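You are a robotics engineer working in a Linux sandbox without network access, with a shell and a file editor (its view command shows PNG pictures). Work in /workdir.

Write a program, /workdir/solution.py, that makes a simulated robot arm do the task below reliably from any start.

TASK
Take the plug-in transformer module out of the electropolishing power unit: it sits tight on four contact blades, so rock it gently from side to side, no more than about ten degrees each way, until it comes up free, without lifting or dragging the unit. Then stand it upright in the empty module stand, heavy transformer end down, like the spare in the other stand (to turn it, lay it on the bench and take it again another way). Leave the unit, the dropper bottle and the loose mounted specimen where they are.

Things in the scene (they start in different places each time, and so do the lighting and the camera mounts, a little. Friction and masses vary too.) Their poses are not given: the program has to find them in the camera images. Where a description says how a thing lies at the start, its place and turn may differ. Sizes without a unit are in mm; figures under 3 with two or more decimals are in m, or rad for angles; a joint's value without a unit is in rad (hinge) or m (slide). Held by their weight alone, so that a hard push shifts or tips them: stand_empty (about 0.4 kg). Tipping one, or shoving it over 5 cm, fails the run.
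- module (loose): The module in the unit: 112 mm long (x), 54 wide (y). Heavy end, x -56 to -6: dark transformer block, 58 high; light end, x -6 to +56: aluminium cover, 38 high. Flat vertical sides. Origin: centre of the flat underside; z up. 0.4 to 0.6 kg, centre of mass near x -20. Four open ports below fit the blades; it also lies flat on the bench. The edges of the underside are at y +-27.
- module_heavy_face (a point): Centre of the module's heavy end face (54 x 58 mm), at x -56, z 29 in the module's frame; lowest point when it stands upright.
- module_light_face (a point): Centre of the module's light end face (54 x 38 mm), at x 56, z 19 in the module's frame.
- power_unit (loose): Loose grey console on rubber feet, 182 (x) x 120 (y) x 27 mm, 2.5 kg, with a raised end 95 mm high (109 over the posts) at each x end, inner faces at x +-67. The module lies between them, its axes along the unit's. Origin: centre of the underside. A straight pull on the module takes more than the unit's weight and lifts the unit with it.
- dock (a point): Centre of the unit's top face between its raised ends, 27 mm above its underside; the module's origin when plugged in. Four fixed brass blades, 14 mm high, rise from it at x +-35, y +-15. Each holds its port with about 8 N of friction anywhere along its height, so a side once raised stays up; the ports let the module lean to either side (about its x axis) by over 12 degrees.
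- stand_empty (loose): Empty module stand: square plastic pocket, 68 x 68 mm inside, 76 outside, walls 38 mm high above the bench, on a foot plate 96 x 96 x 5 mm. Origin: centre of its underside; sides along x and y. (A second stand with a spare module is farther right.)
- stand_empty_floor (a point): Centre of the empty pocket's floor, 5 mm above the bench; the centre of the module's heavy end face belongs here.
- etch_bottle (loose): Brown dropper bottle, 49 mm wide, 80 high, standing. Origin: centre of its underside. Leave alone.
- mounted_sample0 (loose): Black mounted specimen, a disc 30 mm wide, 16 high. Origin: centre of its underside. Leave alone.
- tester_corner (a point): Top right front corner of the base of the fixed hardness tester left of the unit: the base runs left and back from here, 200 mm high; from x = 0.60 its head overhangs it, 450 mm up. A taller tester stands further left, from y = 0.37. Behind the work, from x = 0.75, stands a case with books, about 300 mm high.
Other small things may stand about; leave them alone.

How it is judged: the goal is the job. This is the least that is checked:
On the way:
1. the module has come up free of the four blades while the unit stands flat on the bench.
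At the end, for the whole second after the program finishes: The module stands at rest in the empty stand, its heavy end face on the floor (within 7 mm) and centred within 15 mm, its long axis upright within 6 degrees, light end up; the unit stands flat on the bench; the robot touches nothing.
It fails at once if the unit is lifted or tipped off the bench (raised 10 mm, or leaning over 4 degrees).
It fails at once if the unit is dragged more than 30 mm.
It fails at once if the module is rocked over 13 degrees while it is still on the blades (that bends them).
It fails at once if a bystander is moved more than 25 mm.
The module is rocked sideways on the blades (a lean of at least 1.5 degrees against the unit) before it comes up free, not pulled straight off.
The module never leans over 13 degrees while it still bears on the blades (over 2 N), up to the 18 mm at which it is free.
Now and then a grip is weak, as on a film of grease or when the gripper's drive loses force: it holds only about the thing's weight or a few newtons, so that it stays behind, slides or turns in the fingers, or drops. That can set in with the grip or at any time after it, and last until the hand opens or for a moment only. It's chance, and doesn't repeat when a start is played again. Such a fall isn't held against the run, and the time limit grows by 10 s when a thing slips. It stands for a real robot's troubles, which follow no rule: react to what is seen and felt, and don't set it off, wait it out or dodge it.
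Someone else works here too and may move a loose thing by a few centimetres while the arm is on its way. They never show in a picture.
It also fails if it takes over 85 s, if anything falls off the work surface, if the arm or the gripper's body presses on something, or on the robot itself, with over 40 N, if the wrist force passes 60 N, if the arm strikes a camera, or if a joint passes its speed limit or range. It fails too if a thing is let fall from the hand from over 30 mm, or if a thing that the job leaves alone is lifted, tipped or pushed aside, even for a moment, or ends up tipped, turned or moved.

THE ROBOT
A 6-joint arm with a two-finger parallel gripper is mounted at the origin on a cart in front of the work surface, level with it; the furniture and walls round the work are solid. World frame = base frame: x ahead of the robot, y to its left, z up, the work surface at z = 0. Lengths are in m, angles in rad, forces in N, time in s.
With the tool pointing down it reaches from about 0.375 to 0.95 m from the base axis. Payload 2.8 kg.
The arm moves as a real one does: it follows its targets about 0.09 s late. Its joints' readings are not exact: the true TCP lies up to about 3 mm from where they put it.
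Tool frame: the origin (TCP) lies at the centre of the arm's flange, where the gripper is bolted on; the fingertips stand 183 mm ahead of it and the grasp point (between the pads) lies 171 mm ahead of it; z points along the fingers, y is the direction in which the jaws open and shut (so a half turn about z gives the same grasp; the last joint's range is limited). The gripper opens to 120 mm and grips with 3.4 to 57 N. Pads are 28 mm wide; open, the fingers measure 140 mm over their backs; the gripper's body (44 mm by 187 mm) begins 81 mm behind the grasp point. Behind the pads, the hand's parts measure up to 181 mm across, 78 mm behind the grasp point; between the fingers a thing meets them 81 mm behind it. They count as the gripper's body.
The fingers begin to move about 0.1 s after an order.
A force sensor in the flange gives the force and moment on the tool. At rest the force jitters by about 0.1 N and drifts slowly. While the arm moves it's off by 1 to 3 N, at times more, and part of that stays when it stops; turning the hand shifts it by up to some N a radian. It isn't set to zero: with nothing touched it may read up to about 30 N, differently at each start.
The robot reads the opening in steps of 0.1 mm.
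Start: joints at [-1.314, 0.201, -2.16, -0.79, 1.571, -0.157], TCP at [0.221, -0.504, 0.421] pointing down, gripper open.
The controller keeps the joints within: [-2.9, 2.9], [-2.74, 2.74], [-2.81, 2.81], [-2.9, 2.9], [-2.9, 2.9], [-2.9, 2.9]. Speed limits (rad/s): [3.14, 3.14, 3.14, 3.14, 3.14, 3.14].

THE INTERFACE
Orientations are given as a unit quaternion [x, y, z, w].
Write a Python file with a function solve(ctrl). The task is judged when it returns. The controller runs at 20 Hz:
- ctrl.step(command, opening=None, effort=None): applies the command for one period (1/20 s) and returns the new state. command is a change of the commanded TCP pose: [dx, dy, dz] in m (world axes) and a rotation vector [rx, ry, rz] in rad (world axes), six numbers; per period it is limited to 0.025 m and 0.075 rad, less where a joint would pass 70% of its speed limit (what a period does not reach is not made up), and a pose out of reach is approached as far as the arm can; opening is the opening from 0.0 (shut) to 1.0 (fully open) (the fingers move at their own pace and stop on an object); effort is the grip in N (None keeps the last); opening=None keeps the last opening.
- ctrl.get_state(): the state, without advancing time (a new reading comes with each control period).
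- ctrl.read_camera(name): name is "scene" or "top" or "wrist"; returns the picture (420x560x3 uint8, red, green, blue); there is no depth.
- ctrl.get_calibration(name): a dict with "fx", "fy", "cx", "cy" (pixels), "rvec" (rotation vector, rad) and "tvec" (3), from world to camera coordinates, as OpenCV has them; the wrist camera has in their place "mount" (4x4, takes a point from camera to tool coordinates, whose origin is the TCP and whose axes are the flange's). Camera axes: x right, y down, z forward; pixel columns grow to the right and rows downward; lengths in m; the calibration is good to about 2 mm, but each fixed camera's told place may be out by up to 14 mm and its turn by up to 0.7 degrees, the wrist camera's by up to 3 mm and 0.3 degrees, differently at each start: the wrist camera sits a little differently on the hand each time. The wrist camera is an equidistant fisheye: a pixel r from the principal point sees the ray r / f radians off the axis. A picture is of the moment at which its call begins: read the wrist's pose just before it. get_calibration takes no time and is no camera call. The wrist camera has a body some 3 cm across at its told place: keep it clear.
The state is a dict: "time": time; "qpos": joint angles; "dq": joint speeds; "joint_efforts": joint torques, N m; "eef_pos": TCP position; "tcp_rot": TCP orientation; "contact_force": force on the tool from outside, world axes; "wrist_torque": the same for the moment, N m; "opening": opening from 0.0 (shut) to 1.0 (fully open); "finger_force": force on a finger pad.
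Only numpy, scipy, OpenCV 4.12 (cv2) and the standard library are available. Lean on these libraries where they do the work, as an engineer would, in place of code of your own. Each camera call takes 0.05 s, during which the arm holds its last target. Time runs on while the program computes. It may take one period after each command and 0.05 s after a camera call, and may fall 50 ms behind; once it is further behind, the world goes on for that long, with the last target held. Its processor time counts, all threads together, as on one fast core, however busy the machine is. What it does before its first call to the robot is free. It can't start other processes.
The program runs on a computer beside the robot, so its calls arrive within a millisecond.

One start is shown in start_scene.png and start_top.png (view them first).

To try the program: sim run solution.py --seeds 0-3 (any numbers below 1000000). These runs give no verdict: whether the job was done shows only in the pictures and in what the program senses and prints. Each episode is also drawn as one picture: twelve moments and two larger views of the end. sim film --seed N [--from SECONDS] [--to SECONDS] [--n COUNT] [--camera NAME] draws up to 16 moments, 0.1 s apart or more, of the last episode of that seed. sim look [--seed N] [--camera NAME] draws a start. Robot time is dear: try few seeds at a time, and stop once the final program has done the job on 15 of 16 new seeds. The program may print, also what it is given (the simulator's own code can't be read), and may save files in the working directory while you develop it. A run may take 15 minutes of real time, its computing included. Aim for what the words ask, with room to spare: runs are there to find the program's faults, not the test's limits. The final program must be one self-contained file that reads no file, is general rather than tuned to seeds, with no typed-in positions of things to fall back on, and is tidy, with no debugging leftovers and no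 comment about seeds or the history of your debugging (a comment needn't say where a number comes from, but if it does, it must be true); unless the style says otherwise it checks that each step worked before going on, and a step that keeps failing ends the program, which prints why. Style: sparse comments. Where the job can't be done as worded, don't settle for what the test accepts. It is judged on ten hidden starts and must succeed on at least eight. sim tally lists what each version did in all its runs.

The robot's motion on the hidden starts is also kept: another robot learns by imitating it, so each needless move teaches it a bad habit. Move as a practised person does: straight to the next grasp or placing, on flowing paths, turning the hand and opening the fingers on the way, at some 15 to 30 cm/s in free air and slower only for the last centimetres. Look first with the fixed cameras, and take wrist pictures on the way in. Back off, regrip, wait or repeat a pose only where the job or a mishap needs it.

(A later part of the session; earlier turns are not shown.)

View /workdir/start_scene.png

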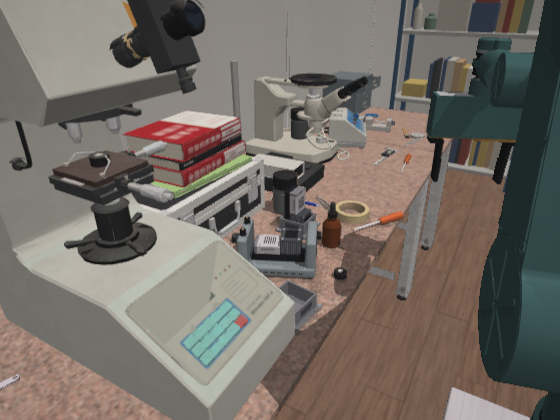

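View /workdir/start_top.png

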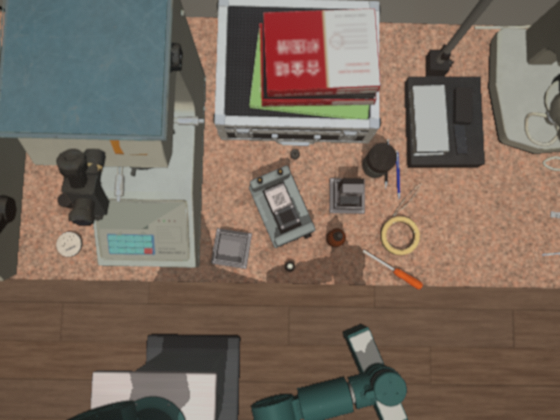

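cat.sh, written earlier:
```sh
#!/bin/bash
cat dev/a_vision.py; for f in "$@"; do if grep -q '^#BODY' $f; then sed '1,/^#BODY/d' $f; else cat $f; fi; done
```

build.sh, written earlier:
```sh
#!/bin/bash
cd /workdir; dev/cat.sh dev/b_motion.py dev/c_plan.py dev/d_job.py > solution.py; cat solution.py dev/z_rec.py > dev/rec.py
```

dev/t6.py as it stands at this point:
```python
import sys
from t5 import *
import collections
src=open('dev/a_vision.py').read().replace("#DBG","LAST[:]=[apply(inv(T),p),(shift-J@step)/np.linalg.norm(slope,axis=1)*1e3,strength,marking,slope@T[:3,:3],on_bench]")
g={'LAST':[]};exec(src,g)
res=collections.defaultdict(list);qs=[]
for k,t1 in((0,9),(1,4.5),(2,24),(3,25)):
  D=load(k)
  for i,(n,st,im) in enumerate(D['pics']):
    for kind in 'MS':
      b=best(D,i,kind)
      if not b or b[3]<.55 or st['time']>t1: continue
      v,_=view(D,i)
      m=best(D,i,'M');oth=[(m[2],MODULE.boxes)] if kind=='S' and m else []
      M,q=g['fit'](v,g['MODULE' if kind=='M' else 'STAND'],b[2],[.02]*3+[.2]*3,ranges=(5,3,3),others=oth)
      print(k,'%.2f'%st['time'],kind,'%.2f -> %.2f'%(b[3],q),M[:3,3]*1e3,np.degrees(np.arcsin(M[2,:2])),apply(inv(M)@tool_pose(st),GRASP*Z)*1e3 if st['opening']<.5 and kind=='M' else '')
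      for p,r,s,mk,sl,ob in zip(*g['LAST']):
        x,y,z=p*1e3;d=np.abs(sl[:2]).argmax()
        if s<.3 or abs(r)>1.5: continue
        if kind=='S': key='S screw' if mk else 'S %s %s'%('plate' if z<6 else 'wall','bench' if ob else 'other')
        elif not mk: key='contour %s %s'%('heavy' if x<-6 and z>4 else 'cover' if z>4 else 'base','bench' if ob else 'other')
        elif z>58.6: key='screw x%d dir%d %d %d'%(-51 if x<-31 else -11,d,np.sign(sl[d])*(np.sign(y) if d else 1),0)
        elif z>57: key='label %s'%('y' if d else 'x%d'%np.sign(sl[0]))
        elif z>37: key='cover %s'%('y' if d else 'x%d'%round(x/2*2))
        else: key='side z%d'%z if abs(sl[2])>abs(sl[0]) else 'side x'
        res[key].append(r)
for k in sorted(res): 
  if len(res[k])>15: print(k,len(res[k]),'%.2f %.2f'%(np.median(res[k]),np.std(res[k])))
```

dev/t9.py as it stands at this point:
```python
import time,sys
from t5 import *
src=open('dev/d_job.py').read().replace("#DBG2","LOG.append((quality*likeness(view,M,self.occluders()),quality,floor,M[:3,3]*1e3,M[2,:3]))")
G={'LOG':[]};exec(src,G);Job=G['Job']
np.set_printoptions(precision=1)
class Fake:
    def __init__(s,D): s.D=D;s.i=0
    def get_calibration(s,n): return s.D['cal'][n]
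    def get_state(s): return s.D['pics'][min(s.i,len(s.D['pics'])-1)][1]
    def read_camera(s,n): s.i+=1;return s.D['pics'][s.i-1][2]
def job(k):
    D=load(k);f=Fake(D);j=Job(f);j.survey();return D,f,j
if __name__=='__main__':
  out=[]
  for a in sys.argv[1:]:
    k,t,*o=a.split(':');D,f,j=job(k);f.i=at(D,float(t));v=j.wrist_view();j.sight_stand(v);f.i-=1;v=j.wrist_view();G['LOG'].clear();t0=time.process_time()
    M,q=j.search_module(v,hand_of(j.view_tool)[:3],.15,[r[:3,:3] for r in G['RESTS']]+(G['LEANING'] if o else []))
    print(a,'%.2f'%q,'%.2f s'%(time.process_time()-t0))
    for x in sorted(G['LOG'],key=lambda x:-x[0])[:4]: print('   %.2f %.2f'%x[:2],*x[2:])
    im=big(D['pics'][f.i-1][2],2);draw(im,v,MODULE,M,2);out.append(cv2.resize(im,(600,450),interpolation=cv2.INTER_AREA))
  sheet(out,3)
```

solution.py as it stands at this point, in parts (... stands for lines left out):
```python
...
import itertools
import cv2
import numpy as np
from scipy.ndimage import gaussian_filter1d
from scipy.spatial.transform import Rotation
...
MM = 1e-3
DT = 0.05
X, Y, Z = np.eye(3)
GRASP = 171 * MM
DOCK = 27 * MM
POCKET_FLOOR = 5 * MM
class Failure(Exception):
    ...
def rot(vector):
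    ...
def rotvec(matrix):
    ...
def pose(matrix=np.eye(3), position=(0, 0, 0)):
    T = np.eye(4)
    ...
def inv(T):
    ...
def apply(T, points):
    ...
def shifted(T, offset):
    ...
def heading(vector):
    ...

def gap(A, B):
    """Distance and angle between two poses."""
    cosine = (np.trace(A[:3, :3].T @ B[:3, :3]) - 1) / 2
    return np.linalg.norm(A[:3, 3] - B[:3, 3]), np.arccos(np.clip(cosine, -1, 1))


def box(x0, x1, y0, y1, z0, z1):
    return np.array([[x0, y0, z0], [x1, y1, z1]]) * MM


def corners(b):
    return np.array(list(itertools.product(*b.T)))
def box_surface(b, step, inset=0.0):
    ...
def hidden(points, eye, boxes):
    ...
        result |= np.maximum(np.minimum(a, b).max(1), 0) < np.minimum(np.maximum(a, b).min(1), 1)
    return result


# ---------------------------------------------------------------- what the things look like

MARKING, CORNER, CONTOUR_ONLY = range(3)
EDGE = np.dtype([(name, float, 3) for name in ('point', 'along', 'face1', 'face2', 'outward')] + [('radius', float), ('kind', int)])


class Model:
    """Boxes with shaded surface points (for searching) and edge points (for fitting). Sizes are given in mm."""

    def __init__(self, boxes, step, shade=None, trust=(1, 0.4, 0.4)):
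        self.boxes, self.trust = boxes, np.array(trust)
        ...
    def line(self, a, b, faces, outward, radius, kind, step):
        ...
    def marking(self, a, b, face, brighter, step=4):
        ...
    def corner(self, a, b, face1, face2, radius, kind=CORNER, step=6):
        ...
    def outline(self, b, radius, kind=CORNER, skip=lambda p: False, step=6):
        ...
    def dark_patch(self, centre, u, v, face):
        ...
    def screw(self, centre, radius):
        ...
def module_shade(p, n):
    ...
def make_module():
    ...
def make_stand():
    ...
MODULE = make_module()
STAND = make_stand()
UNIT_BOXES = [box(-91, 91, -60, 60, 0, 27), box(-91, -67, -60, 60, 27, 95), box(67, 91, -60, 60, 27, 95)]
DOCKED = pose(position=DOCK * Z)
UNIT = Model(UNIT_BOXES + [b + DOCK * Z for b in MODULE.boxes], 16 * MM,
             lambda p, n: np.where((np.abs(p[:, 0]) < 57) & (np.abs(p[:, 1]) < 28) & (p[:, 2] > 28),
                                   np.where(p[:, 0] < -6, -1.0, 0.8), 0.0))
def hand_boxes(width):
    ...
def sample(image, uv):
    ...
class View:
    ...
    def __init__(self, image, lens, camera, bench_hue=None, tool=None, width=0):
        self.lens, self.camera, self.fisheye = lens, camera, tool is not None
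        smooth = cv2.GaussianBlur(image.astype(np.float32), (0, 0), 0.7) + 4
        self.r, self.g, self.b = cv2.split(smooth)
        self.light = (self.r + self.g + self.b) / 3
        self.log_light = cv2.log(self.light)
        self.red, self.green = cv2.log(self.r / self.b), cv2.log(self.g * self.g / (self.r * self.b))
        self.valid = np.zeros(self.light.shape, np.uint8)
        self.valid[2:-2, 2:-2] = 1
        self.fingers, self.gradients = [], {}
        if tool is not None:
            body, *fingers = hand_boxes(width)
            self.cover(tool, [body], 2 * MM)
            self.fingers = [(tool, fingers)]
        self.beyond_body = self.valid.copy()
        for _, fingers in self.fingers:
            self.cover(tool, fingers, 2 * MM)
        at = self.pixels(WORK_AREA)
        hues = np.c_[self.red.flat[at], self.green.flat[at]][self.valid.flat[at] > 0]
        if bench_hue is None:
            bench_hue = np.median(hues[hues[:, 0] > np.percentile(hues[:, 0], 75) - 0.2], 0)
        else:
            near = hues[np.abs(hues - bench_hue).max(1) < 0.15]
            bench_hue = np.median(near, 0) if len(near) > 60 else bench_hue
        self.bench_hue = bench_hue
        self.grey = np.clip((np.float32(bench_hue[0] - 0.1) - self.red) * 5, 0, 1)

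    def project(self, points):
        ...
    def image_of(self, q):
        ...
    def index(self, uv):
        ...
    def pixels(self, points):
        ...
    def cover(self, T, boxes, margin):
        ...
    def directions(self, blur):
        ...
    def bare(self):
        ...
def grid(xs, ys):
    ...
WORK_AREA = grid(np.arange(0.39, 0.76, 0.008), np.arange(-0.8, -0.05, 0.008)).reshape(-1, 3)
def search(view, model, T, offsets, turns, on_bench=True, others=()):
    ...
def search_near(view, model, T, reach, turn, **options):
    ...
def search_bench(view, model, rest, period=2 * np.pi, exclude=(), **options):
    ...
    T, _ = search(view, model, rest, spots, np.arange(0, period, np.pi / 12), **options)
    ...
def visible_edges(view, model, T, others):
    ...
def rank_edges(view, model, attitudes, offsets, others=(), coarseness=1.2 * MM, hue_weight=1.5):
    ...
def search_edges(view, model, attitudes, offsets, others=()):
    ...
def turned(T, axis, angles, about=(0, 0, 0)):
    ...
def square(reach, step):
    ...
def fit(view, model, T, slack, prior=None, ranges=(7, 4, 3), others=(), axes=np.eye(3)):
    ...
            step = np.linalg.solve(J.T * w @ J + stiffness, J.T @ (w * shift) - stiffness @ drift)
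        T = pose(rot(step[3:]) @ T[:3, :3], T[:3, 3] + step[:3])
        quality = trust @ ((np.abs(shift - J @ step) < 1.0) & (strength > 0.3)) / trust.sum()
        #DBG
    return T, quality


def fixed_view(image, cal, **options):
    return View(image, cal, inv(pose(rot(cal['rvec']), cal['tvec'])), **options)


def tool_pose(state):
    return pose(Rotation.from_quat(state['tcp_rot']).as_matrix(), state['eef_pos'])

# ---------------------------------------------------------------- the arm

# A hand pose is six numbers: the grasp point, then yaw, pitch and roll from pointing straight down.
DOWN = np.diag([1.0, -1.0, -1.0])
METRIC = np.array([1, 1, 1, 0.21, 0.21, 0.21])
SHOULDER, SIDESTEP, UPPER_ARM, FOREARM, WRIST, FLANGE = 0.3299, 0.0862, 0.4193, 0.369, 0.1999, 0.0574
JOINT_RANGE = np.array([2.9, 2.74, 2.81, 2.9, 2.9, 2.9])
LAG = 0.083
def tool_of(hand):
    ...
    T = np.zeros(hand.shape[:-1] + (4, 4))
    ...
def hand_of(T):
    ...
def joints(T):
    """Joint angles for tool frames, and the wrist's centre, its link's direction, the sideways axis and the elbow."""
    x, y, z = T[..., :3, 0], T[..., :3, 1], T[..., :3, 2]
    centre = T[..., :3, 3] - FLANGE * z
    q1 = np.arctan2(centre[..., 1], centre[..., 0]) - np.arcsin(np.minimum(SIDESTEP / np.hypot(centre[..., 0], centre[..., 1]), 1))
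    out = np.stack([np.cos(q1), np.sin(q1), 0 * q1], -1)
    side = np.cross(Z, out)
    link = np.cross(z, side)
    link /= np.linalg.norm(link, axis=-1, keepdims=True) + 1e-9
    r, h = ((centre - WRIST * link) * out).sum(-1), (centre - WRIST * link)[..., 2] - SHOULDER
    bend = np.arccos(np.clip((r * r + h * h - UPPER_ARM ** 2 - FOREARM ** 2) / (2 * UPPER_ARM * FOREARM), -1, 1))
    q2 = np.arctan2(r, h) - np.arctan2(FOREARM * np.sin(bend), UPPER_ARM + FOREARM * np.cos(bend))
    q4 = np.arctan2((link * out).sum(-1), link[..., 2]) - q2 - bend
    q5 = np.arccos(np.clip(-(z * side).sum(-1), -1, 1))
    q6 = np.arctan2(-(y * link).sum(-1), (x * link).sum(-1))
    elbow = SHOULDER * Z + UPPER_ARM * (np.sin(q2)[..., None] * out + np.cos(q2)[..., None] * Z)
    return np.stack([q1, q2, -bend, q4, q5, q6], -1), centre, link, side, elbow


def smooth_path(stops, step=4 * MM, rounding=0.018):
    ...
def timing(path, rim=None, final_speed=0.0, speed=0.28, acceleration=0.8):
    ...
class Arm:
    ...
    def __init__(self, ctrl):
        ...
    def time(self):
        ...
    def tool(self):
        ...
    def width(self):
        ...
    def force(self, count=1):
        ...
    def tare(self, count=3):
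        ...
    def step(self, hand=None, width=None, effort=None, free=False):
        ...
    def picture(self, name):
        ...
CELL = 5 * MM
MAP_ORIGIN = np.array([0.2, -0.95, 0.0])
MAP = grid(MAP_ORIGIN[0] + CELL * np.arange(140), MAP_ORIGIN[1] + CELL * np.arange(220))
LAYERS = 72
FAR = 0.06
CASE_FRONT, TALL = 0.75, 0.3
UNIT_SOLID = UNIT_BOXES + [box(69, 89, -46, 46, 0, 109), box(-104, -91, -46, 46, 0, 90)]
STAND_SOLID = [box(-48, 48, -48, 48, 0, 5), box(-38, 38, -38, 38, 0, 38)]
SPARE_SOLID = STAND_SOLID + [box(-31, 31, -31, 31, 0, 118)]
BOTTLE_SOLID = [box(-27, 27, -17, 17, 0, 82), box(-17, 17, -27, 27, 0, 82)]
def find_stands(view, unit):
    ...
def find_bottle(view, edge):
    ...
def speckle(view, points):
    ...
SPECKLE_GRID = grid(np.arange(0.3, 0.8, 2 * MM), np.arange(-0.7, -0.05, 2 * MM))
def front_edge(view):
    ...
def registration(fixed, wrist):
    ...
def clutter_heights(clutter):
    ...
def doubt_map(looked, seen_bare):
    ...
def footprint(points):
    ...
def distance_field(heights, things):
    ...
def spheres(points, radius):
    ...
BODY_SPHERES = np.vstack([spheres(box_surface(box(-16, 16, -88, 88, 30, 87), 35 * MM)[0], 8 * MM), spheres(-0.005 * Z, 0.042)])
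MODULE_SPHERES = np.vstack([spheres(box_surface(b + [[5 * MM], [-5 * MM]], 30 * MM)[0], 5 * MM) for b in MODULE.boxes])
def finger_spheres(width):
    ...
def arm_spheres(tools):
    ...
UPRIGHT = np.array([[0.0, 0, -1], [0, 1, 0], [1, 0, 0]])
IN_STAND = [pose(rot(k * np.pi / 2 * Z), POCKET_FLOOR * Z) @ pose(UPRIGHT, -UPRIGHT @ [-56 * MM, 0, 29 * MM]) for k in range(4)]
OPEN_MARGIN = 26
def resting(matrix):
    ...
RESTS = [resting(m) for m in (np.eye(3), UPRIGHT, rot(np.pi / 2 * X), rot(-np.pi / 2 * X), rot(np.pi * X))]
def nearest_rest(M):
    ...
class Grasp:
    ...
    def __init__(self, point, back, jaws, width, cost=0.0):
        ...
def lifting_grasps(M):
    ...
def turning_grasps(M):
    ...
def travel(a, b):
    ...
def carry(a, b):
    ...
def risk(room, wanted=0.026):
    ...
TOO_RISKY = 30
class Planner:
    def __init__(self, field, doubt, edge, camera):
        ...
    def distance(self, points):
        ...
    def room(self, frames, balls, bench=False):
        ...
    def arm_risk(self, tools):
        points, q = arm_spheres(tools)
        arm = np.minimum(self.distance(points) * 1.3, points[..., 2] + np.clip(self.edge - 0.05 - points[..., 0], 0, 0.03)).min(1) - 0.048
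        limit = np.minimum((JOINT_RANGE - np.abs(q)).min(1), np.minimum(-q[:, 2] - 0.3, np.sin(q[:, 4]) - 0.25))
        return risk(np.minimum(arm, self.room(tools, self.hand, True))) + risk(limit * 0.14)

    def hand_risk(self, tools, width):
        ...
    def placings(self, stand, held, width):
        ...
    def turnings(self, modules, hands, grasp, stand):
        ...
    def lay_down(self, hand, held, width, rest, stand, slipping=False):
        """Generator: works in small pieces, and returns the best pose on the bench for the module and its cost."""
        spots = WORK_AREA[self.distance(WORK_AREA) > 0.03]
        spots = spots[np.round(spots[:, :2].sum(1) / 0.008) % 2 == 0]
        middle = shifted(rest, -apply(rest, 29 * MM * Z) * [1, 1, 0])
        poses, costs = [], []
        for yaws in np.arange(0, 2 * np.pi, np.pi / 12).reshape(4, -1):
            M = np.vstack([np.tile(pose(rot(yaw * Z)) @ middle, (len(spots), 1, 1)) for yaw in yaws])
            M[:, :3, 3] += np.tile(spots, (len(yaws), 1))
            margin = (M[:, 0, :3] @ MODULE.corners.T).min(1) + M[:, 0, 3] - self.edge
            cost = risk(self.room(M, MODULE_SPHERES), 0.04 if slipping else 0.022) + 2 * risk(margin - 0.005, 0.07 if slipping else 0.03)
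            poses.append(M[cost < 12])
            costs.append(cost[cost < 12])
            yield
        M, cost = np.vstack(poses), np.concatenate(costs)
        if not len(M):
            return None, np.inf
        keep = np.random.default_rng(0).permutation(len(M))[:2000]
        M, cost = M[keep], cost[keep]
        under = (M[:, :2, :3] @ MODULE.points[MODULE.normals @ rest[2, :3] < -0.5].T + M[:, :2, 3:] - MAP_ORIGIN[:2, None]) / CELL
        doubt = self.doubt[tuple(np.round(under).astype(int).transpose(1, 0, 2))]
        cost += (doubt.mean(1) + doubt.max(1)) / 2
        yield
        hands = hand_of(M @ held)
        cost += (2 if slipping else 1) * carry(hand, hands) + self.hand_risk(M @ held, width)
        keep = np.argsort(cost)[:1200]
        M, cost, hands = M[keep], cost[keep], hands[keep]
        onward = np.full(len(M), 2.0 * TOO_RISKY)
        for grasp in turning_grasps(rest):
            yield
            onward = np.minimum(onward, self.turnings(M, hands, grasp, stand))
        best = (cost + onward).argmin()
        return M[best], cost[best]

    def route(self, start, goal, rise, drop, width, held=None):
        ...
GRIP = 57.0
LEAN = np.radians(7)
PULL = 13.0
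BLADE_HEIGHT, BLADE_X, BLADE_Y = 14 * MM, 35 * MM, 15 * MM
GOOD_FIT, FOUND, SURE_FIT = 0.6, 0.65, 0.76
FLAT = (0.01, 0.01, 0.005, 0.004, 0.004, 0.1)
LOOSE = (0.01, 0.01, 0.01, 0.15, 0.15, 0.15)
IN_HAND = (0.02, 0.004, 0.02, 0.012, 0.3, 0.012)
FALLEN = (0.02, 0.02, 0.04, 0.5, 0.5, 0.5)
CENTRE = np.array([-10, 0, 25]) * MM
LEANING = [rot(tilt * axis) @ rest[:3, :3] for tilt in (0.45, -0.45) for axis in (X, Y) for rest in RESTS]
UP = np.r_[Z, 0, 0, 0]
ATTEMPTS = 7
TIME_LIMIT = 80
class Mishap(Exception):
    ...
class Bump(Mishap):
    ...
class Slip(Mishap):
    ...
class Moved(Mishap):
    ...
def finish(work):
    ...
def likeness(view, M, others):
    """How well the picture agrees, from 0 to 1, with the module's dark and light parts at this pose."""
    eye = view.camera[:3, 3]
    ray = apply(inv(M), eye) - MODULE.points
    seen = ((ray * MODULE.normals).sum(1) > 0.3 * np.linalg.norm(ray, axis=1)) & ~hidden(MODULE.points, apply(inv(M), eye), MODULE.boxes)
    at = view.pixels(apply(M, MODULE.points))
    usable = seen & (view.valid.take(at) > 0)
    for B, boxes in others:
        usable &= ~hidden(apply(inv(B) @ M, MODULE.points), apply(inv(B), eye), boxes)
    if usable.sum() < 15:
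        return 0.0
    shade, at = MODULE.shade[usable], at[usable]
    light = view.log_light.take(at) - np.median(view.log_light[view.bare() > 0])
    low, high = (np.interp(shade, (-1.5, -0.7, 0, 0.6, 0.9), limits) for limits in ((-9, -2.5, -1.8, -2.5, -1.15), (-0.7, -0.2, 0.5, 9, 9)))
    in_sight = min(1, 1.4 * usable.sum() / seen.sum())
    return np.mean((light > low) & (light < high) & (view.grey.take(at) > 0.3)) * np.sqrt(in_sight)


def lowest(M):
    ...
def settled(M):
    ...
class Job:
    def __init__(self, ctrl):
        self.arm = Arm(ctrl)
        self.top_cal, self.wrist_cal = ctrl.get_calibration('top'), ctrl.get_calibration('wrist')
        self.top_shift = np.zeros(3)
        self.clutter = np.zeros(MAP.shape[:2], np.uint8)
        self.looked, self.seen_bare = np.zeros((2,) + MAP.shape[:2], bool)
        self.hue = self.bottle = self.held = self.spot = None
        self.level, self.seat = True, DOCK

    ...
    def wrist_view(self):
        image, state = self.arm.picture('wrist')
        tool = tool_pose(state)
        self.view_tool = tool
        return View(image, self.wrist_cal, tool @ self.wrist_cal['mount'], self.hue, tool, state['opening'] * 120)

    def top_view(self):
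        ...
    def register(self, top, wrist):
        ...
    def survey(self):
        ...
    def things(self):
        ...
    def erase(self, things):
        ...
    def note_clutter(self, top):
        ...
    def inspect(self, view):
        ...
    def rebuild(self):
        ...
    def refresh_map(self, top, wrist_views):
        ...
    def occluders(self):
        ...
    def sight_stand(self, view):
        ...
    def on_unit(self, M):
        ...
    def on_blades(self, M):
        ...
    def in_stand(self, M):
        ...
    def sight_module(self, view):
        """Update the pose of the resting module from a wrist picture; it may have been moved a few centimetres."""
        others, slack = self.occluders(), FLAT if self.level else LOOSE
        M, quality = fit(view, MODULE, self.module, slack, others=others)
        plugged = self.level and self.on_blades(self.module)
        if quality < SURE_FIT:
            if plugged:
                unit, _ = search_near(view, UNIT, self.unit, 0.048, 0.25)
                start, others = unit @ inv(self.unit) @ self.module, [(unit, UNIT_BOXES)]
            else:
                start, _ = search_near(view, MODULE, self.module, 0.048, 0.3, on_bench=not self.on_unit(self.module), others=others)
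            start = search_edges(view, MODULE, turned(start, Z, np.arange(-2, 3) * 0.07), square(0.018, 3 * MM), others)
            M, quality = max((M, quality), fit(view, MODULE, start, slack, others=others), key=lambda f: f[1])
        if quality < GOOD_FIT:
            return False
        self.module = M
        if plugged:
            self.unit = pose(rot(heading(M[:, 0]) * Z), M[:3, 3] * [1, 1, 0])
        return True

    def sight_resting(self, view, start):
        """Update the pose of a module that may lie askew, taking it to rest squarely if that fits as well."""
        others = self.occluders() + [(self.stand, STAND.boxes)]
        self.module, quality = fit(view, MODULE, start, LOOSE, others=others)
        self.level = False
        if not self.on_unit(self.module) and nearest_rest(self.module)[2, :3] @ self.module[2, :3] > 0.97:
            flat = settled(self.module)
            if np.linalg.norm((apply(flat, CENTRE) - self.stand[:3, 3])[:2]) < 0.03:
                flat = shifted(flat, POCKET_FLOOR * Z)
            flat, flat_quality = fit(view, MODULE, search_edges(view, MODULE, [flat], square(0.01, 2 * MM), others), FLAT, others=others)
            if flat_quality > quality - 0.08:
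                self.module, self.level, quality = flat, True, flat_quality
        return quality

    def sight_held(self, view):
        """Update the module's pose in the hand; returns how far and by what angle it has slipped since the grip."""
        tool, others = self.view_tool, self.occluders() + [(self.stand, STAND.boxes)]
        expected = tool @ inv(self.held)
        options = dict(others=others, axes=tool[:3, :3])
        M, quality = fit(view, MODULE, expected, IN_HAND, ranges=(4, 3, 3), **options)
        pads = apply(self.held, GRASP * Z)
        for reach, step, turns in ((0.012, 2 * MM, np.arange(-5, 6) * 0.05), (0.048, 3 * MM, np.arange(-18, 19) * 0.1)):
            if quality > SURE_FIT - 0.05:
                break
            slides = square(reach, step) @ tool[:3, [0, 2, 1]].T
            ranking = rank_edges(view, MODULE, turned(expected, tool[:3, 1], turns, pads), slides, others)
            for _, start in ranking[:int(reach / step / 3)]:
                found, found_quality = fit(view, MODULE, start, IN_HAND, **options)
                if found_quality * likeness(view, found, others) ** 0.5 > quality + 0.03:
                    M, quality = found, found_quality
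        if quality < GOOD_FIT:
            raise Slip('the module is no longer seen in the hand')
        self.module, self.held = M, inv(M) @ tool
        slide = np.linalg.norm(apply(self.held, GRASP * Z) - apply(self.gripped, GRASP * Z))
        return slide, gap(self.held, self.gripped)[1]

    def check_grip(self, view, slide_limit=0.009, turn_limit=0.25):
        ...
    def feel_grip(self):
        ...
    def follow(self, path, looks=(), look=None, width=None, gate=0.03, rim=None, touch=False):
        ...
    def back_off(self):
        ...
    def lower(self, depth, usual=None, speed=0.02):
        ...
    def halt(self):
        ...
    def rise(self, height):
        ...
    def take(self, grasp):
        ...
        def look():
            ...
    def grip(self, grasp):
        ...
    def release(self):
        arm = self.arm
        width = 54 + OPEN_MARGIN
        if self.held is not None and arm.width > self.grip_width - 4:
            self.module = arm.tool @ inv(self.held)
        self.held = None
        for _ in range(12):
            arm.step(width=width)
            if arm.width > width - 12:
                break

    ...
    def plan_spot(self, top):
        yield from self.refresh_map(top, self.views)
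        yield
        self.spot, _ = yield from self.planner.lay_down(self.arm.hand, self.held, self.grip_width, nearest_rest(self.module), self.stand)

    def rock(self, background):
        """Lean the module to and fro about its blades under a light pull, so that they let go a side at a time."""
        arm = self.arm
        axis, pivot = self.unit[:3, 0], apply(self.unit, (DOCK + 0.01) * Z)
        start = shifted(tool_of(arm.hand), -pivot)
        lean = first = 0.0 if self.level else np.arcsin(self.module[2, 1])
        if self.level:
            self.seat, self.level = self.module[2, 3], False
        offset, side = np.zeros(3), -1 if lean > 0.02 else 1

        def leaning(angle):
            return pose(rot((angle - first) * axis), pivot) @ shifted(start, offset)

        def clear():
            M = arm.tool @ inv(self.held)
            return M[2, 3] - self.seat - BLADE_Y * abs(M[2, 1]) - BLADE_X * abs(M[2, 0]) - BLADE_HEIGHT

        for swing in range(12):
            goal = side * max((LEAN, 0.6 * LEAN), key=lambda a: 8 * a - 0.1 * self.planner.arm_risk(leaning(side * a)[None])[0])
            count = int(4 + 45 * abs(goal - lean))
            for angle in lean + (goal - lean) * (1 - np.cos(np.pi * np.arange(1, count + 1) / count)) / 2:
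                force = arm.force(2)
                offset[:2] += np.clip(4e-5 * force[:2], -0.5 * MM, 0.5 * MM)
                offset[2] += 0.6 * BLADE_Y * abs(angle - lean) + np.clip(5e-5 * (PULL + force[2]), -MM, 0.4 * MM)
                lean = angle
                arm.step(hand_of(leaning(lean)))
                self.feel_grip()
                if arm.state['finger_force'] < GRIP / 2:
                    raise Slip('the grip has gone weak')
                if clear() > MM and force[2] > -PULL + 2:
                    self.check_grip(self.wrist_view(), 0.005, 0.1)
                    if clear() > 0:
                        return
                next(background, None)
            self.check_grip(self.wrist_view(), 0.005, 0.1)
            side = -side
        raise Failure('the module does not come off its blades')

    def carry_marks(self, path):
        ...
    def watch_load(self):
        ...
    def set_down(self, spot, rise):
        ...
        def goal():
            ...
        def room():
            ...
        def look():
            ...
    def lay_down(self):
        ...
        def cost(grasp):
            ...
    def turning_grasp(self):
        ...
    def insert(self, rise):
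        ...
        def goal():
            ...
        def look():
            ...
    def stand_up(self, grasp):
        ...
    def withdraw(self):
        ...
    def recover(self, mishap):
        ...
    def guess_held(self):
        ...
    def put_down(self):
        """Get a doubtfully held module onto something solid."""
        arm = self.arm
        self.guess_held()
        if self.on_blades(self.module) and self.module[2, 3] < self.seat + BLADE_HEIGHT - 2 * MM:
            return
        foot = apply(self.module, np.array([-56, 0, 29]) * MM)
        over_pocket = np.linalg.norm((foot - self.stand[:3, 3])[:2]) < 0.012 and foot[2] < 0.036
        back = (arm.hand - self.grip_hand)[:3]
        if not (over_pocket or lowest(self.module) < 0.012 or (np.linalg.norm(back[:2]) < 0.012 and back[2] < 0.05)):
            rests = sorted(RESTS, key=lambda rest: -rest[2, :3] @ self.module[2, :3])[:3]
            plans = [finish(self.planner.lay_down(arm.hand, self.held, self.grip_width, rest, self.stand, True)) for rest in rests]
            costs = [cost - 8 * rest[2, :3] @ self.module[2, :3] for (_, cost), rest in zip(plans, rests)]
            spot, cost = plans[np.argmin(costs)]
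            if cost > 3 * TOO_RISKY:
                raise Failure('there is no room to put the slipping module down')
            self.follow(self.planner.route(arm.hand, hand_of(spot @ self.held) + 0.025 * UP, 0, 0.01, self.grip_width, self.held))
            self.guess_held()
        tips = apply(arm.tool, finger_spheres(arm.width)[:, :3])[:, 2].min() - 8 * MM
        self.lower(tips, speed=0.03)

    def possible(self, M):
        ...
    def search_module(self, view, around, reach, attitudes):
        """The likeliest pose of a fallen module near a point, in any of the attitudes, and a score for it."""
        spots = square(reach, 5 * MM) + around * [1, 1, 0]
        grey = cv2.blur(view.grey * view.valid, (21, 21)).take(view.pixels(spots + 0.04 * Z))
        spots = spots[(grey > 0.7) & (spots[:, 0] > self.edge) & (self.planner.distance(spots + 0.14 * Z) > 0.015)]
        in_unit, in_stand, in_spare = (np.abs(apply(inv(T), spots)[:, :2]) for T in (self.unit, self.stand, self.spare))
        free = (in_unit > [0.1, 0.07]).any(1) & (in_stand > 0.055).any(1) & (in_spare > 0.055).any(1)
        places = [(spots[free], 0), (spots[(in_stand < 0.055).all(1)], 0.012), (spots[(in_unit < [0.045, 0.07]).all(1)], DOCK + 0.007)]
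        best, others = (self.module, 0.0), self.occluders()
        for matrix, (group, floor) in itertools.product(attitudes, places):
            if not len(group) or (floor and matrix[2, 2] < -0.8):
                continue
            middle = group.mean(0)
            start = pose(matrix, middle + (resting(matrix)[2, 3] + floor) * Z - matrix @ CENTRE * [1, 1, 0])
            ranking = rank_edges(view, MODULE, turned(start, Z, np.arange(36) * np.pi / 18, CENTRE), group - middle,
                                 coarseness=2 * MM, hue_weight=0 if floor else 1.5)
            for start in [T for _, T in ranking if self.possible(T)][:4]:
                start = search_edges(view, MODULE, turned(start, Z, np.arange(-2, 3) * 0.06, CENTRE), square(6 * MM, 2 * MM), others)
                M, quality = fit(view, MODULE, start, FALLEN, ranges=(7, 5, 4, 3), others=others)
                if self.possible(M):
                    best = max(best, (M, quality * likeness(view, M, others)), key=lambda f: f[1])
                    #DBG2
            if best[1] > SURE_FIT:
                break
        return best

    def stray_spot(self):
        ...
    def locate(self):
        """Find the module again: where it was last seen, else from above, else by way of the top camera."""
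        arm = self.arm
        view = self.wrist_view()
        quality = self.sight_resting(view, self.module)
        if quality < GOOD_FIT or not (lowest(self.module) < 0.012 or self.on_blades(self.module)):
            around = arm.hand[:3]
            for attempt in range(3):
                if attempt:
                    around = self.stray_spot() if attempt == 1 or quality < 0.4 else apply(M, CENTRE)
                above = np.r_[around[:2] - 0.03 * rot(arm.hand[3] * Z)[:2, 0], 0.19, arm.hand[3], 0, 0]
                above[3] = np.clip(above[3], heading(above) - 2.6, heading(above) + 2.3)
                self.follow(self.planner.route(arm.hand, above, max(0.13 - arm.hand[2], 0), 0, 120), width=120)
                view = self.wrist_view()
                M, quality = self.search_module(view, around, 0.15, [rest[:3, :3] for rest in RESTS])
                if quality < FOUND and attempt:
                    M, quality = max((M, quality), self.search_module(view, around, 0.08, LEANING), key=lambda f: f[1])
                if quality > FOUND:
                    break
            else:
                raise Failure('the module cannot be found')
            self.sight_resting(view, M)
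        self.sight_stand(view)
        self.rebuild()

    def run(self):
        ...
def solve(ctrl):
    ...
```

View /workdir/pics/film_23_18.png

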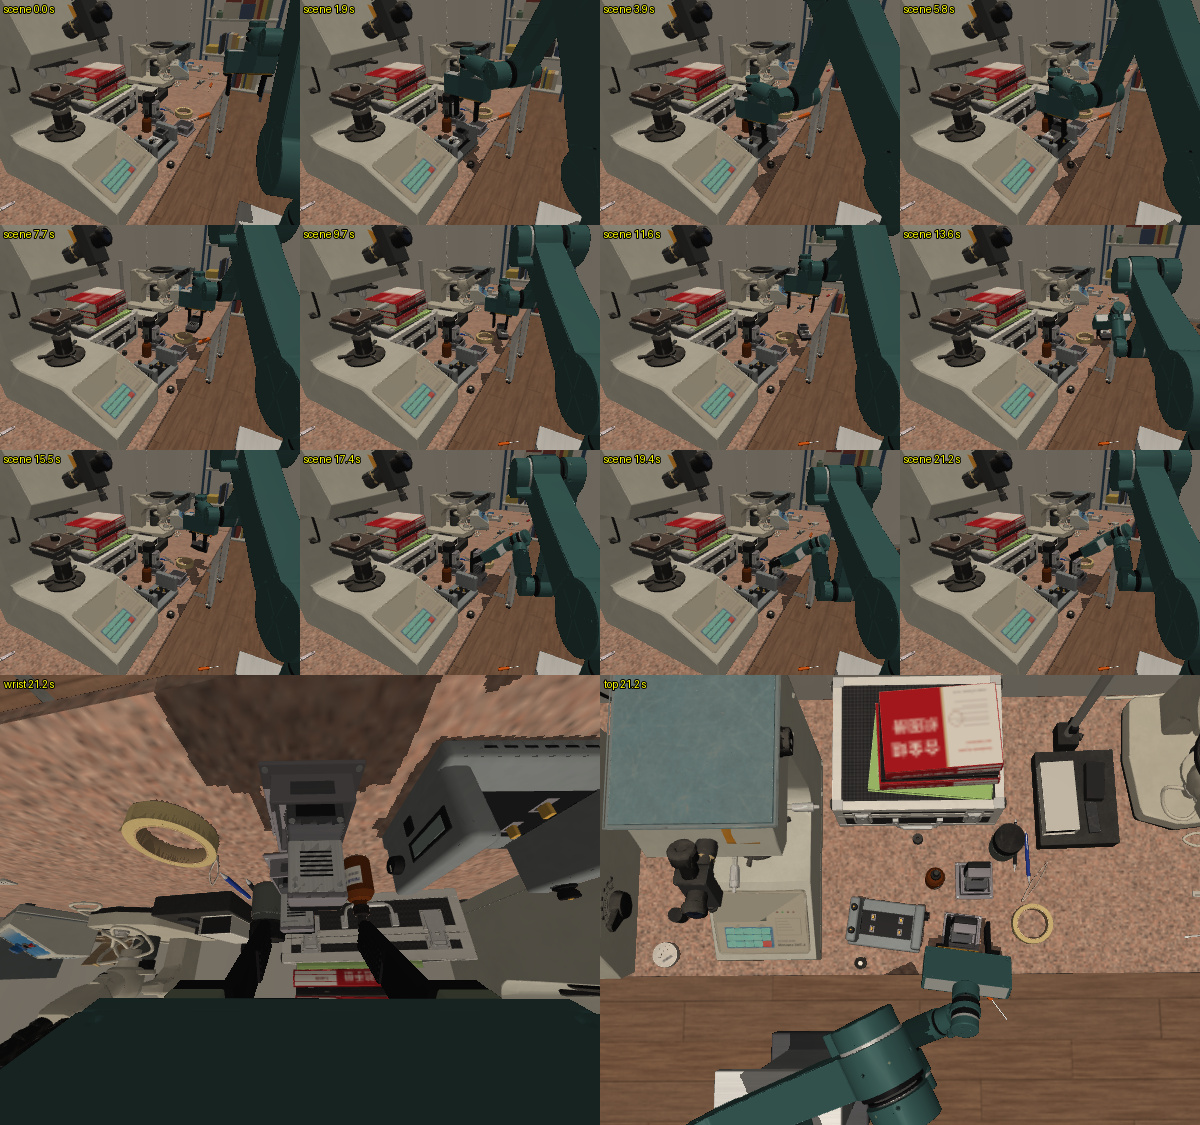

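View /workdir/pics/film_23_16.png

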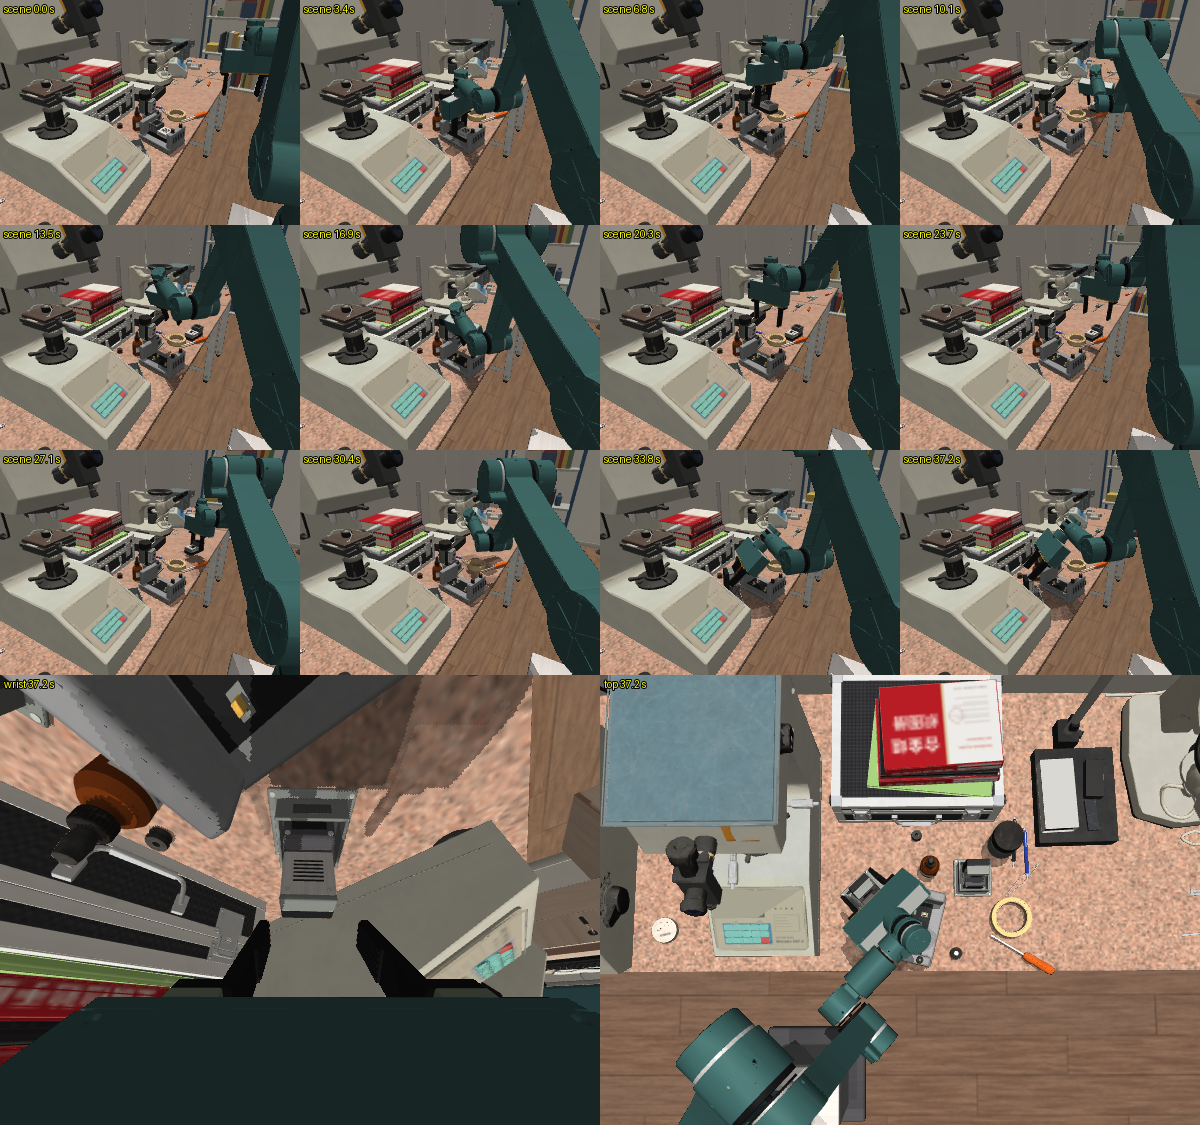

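```bash
cd /workdir && cat dev/cat.sh && python3 - <<'E'
import re
p='dev/a_vision.py';s=open(p).read()
s=s.replace("self.lens, self.camera, self.fisheye = lens, camera, tool is not None","self.lens, self.camera, self.tool, self.fisheye = lens, camera, tool, tool is not None")
s=s.replace('''def fixed_view(image, cal, **options):
    return View(image, cal, inv(pose(rot(cal['rvec']), cal['tvec'])), **options)


def tool_pose(state):
    return pose(Rotation.from_quat(state['tcp_rot']).as_matrix(), state['eef_pos'])
''','')
s=s.replace('''def box(x0,''','''def tool_pose(state):
    return pose(Rotation.from_quat(state['tcp_rot']).as_matrix(), state['eef_pos'])


def box(x0,''',1).rstrip()+'\n'
s=s.replace("        #DBG\n","")
open(p,'w').write(s)
p='dev/d_job.py';s=open(p).read()
s=s.replace("        self.view_tool = tool\n","").replace("self.view_tool","view.tool").replace("                    #DBG2\n","")
s=s.replace("""        self.hue = self.bottle = self.held = self.spot = None
        self.level, self.seat = True, DOCK
""","""        self.hue = self.edge = self.eye = self.planner = self.spot = None
        self.unit = self.module = self.stand = self.mapped_stand = self.spare = self.bottle = None
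        self.level, self.seat, self.views = True, DOCK, []
        # held and gripped: the tool's frame in the module's, as last seen and as first gripped.
        self.held = self.gripped = self.grip_width = self.grip_hand = None
""")
open(p,'w').write(s)
E
dev/build.sh; python3 -m pyflakes solution.py 2>&1 | head; awk 'length>130{print FILENAME": "FNR": "length}' solution.py; grep -n '#' solution.py; python3 - <<'E'
import ast,re,collections
s=open('/workdir/solution.py').read();t=ast.parse(s)
c=collections.Counter(re.findall(r'[A-Za-z_]\w*',s))
for n in ast.walk(t):
    if isinstance(n,(ast.FunctionDef,ast.ClassDef)) and c[n.name]<2: print('unused',n.name)
    if isinstance(n,ast.Name) and isinstance(n.ctx,ast.Store) and c[n.id]<2: print('unused var',n.id)
E
```

```text
#!/bin/bash
cat dev/a_vision.py; for f in "$@"; do if grep -q '^#BODY' $f; then sed '1,/^#BODY/d' $f; else cat $f; fi; done
solution.py:1553:92: undefined name 'M'
solution.py: 100: 132
solution.py: 504: 131
solution.py: 832: 138
solution.py: 864: 137
solution.py: 959: 137
solution.py: 968: 140
solution.py: 1131: 132
solution.py: 1150: 137
solution.py: 1312: 137
solution.py: 1489: 131
solution.py: 1514: 135
solution.py: 1524: 133
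23:# ---------------------------------------------------------------- poses
97:# ---------------------------------------------------------------- what the things look like
208:# ---------------------------------------------------------------- pictures
297:# Ahead of the robot's near limit, short of the case, and to the right where the tester leaves room.
470:# ---------------------------------------------------------------- the arm
472:# A hand pose is six numbers: the grasp point, then yaw, pitch and roll from pointing straight down.
606:# ---------------------------------------------------------------- the bench and what stands on it
739:# ---------------------------------------------------------------- grasps and plans
764:        # From the light side or from behind the underside, the module hides the stand from the wrist camera.
912:# ---------------------------------------------------------------- the job
994:        # held and gripped: the tool's frame in the module's, as last seen and as first gripped.
997:    # ------------------------------------------------------------ seeing
1186:    # ------------------------------------------------------------ moving
1307:    # ------------------------------------------------------------ the steps
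1453:    # ------------------------------------------------------------ putting things right
unused var swing
```

```bash
cd /workdir && python3 - <<'E'
def sub(p,pairs):
    s=open(p).read()
    for a,b in pairs:
        assert s.count(a)==1,(p,a,s.count(a))
        s=s.replace(a,b)
    open(p,'w').write(s)
sub('dev/a_vision.py',[("""EDGE = np.dtype([(name, float, 3) for name in ('point', 'along', 'face1', 'face2', 'outward')] + [('radius', float), ('kind', int)])""",
"""EDGE = np.dtype([(name, float, 3) for name in ('point', 'along', 'face1', 'face2', 'outward')]
                + [('radius', float), ('kind', int)])""")])
sub('dev/b_motion.py',[("""    q1 = np.arctan2(centre[..., 1], centre[..., 0]) - np.arcsin(np.minimum(SIDESTEP / np.hypot(centre[..., 0], centre[..., 1]), 1))
""","""    radius = np.hypot(centre[..., 0], centre[..., 1])
    q1 = np.arctan2(centre[..., 1], centre[..., 0]) - np.arcsin(np.minimum(SIDESTEP / radius, 1))
""")])
sub('dev/c_plan.py',[("""        arm = np.minimum(self.distance(points) * 1.3, points[..., 2] + np.clip(self.edge - 0.05 - points[..., 0], 0, 0.03)).min(1) - 0.048
""","""        above_bench = points[..., 2] + np.clip(self.edge - 0.05 - points[..., 0], 0, 0.03)
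        arm = np.minimum(self.distance(points) * 1.3, above_bench).min(1) - 0.048
"""),("""            cost = risk(self.room(M, MODULE_SPHERES), 0.04 if slipping else 0.022) + 2 * risk(margin - 0.005, 0.07 if slipping else 0.03)
""","""            cost = risk(self.room(M, MODULE_SPHERES), 0.04 if slipping else 0.022)
            cost += 2 * risk(margin - 0.005, 0.07 if slipping else 0.03)
""")])
sub('dev/d_job.py',[("""    ray = apply(inv(M), eye) - MODULE.points
    seen = ((ray * MODULE.normals).sum(1) > 0.3 * np.linalg.norm(ray, axis=1)) & ~hidden(MODULE.points, apply(inv(M), eye), MODULE.boxes)
""","""    ray = apply(inv(M), eye) - MODULE.points
    seen = (ray * MODULE.normals).sum(1) > 0.3 * np.linalg.norm(ray, axis=1)
    seen &= ~hidden(MODULE.points, apply(inv(M), eye), MODULE.boxes)
"""),("""    low, high = (np.interp(shade, (-1.5, -0.7, 0, 0.6, 0.9), limits) for limits in ((-9, -2.5, -1.8, -2.5, -1.15), (-0.7, -0.2, 0.5, 9, 9)))
""","""    shades = (-1.5, -0.7, 0, 0.6, 0.9)
    low, high = np.interp(shade, shades, (-9, -2.5, -1.8, -2.5, -1.15)), np.interp(shade, shades, (-0.7, -0.2, 0.5, 9, 9))
"""),("""                start, _ = search_near(view, MODULE, self.module, 0.048, 0.3, on_bench=not self.on_unit(self.module), others=others)
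""","""                on_bench = not self.on_unit(self.module)
                start, _ = search_near(view, MODULE, self.module, 0.048, 0.3, on_bench=on_bench, others=others)
"""),("""            flat, flat_quality = fit(view, MODULE, search_edges(view, MODULE, [flat], square(0.01, 2 * MM), others), FLAT, others=others)
""","""            flat = search_edges(view, MODULE, [flat], square(0.01, 2 * MM), others)
            flat, flat_quality = fit(view, MODULE, flat, FLAT, others=others)
"""),("""        self.spot, _ = yield from self.planner.lay_down(self.arm.hand, self.held, self.grip_width, nearest_rest(self.module), self.stand)
""","""        rest = nearest_rest(self.module)
        self.spot, _ = yield from self.planner.lay_down(self.arm.hand, self.held, self.grip_width, rest, self.stand)
"""),("""            plans = [finish(self.planner.lay_down(arm.hand, self.held, self.grip_width, rest, self.stand, True)) for rest in rests]
""","""            plans = [finish(self.planner.lay_down(arm.hand, self.held, self.grip_width, rest, self.stand, slipping=True))
                     for rest in rests]
"""),("""        places = [(spots[free], 0), (spots[(in_stand < 0.055).all(1)], 0.012), (spots[(in_unit < [0.045, 0.07]).all(1)], DOCK + 0.007)]
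""","""        places = [(spots[free], 0), (spots[(in_stand < 0.055).all(1)], 0.012),
                  (spots[(in_unit < [0.045, 0.07]).all(1)], DOCK + 0.007)]
"""),("""                start = search_edges(view, MODULE, turned(start, Z, np.arange(-2, 3) * 0.06, CENTRE), square(6 * MM, 2 * MM), others)
""","""                starts = turned(start, Z, np.arange(-2, 3) * 0.06, CENTRE)
                start = search_edges(view, MODULE, starts, square(6 * MM, 2 * MM), others)
"""),("""            around = arm.hand[:3]
            for attempt in range(3):
""","""            around, M = arm.hand[:3], self.module
            for attempt in range(3):
"""),("for swing in range(12)","for _ in range(12)")])
E
dev/build.sh; python3 -m pyflakes solution.py; head -12 solution.py; sim run dev/rec.py --seeds 100-103
```

```text
"""Rock the transformer module out of the power unit, lay it down, regrasp it and stand it in the empty stand."""
import itertools

import cv2
import numpy as np
from scipy.ndimage import gaussian_filter1d
from scipy.spatial.transform import Rotation

cv2.setNumThreads(1)

MM = 1e-3
DT = 0.05
seed 100: ran (22.05 s, 0.1 s of it while the program computed)
  peaks (forces smoothed over 0.04 s; joint_speed as a share of its limit): {'wrist_N': 27.96, 'joint_speed': 0.59}
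  printed:
    rec 19
      grip 3.1-3.5 [ 0.5  -0.31  0.06 -2.92  0.    0.  ] pads [-18.6   0.7  30.5]
      rock 3.5-5.9 [ 0.5  -0.31  0.07 -2.92  0.   -0.03] pull 15.4
        slip max [0.6 0.5] min q 0.86
      release 10.7-10.9 [ 0.48 -0.46  0.03  1.05 -0.02  0.  ] F [ 3.  3. -2.] low -0.1
      grip 12.2-12.6 [ 0.46 -0.49  0.02  1.05 -0.82 -0.  ] pads [12.6  0.8 27.4]
    12.9 s: the module slipped 11 mm and 4 degrees in the fingers
        slip max 0 min q 0.76
      release 13.1-13.5 [ 0.46 -0.49  0.07  1.05 -0.82 -0.  ] F [-0.  0.  0.] low -3.2
      recover 12.9-13.6 [ 0.46 -0.49  0.07  1.05 -0.82 -0.  ] 
      grip 14.2-14.6 [ 0.47 -0.49  0.02  1.06 -0.82  0.  ] pads [10.1  0.8 25.6]
        slip max [1.2 1. ] min q 0.83
      release 19.6-19.9 [ 0.47 -0.17  0.07 -1.16  0.74 -0.01] F [-2. -3. -3.] low 6.3
      withdraw 19.9-20.8 [ 0.47 -0.17  0.15 -1.16  0.74 -0.01] foot [0.  1.  6.3] tilt 0.0 q 0.89
    the module stands in the stand
seed 101: ran (17.64 s, 0.14 s of it while the program computed)
  peaks (forces smoothed over 0.04 s; joint_speed as a share of its limit): {'wrist_N': 20.77, 'joint_speed': 0.54}
  printed:
    rec 20
      grip 3.7-4.1 [ 0.57 -0.3   0.06  1.25  0.   -0.  ] pads [-20.5   0.3  33. ]
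      rock 4.2-6.0 [ 0.57 -0.3   0.07  1.25  0.   -0.08] pull 16.1
        slip max [0.3 0.2] min q 0.88
      release 10.0-10.2 [ 0.43 -0.34  0.03 -1.57 -0.02  0.  ] F [ 1.  7. -1.] low -0.1
      grip 11.3-11.7 [ 0.43 -0.31  0.03 -1.57 -0.61  0.  ] pads [13.   0.3 25.5]
        slip max [0.4 1. ] min q 0.88
      release 15.3-15.5 [ 0.44 -0.16  0.07 -1.7   0.94  0.  ] F [1. 3. 5.] low 6.7
      withdraw 15.5-16.3 [ 0.44 -0.16  0.15 -1.7   0.94  0.  ] foot [ 1.8 -0.3  4.7] tilt 0.0 q 0.90
    the module stands in the stand
seed 102: ran (16.04 s, 0.14 s of it while the program computed)
  peaks (forces smoothed over 0.04 s; joint_speed as a share of its limit): {'wrist_N': 23.24, 'joint_speed': 0.56}; upsets: ['stand_empty was moved 26 mm at 1.5 s']
  printed:
    rec 18
      grip 3.0-3.4 [ 0.58 -0.27  0.05 -1.74 -0.   -0.  ] pads [-21.1   1.   32.1]
      rock 3.4-5.9 [ 0.58 -0.27  0.07 -1.74 -0.    0.03] pull 15.5
        slip max [0.2 0.5] min q 0.85
      release 8.3-8.5 [ 0.45 -0.34  0.03 -1.59 -0.02  0.01] F [-0.  1. -1.] low -4.1
      grip 9.6-10.0 [ 0.45 -0.31  0.02 -1.58 -0.61 -0.  ] pads [13.3  0.9 25.4]
        slip max [0.3 0.8] min q 0.89
      release 13.7-13.9 [ 0.43 -0.17  0.07 -1.5   0.96  0.  ] F [-1.  0.  1.] low 1.9
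      withdraw 13.9-14.7 [ 0.43 -0.17  0.14 -1.5   0.96  0.  ] foot [ 0.7 -1.9  4.7] tilt 0.0 q 0.92
    the module stands in the stand
seed 103: ran (18.47 s, 0.27 s of it while the program computed)
  peaks (forces smoothed over 0.04 s; joint_speed as a share of its limit): {'wrist_N': 24.36, 'joint_speed': 0.54}; upsets: ['stand_empty was moved 18 mm at 1.1 s']
  printed:
    rec 17
      grip 2.8-3.2 [ 0.49 -0.32  0.06 -2.2   0.    0.  ] pads [-19.5  -0.8  31.4]
      rock 3.3-5.6 [ 0.49 -0.32  0.07 -2.2   0.   -0.05] pull 16.4
        slip max [4.4 2.2] min q 0.86
      release 9.9-10.1 [ 0.57 -0.6   0.04  0.53 -0.06  0.  ] F [-0.  4. -1.] low -0.6
      grip 11.4-11.8 [ 0.55 -0.61  0.02  0.52 -1.01  0.  ] pads [11.2 -0.7 26.7]
        slip max [0.6 0.6] min q 0.78
      release 16.1-16.3 [ 0.47 -0.52  0.07 -0.38  0.56 -0.  ] F [ 2. -0. -2.] low 5.0
      withdraw 16.3-17.2 [ 0.47 -0.52  0.15 -0.38  0.56 -0.  ] foot [-3.  -2.4  3.9] tilt 0.0 q 0.81
    the module stands in the stand
seed 100 drawn, picture: /workdir/pics/film_27_100.png
seed 101 drawn, picture: /workdir/pics/film_27_101.png
seed 102 drawn, picture: /workdir/pics/film_27_102.png
seed 103 drawn, picture: /workdir/pics/film_27_103.png
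4 run
```

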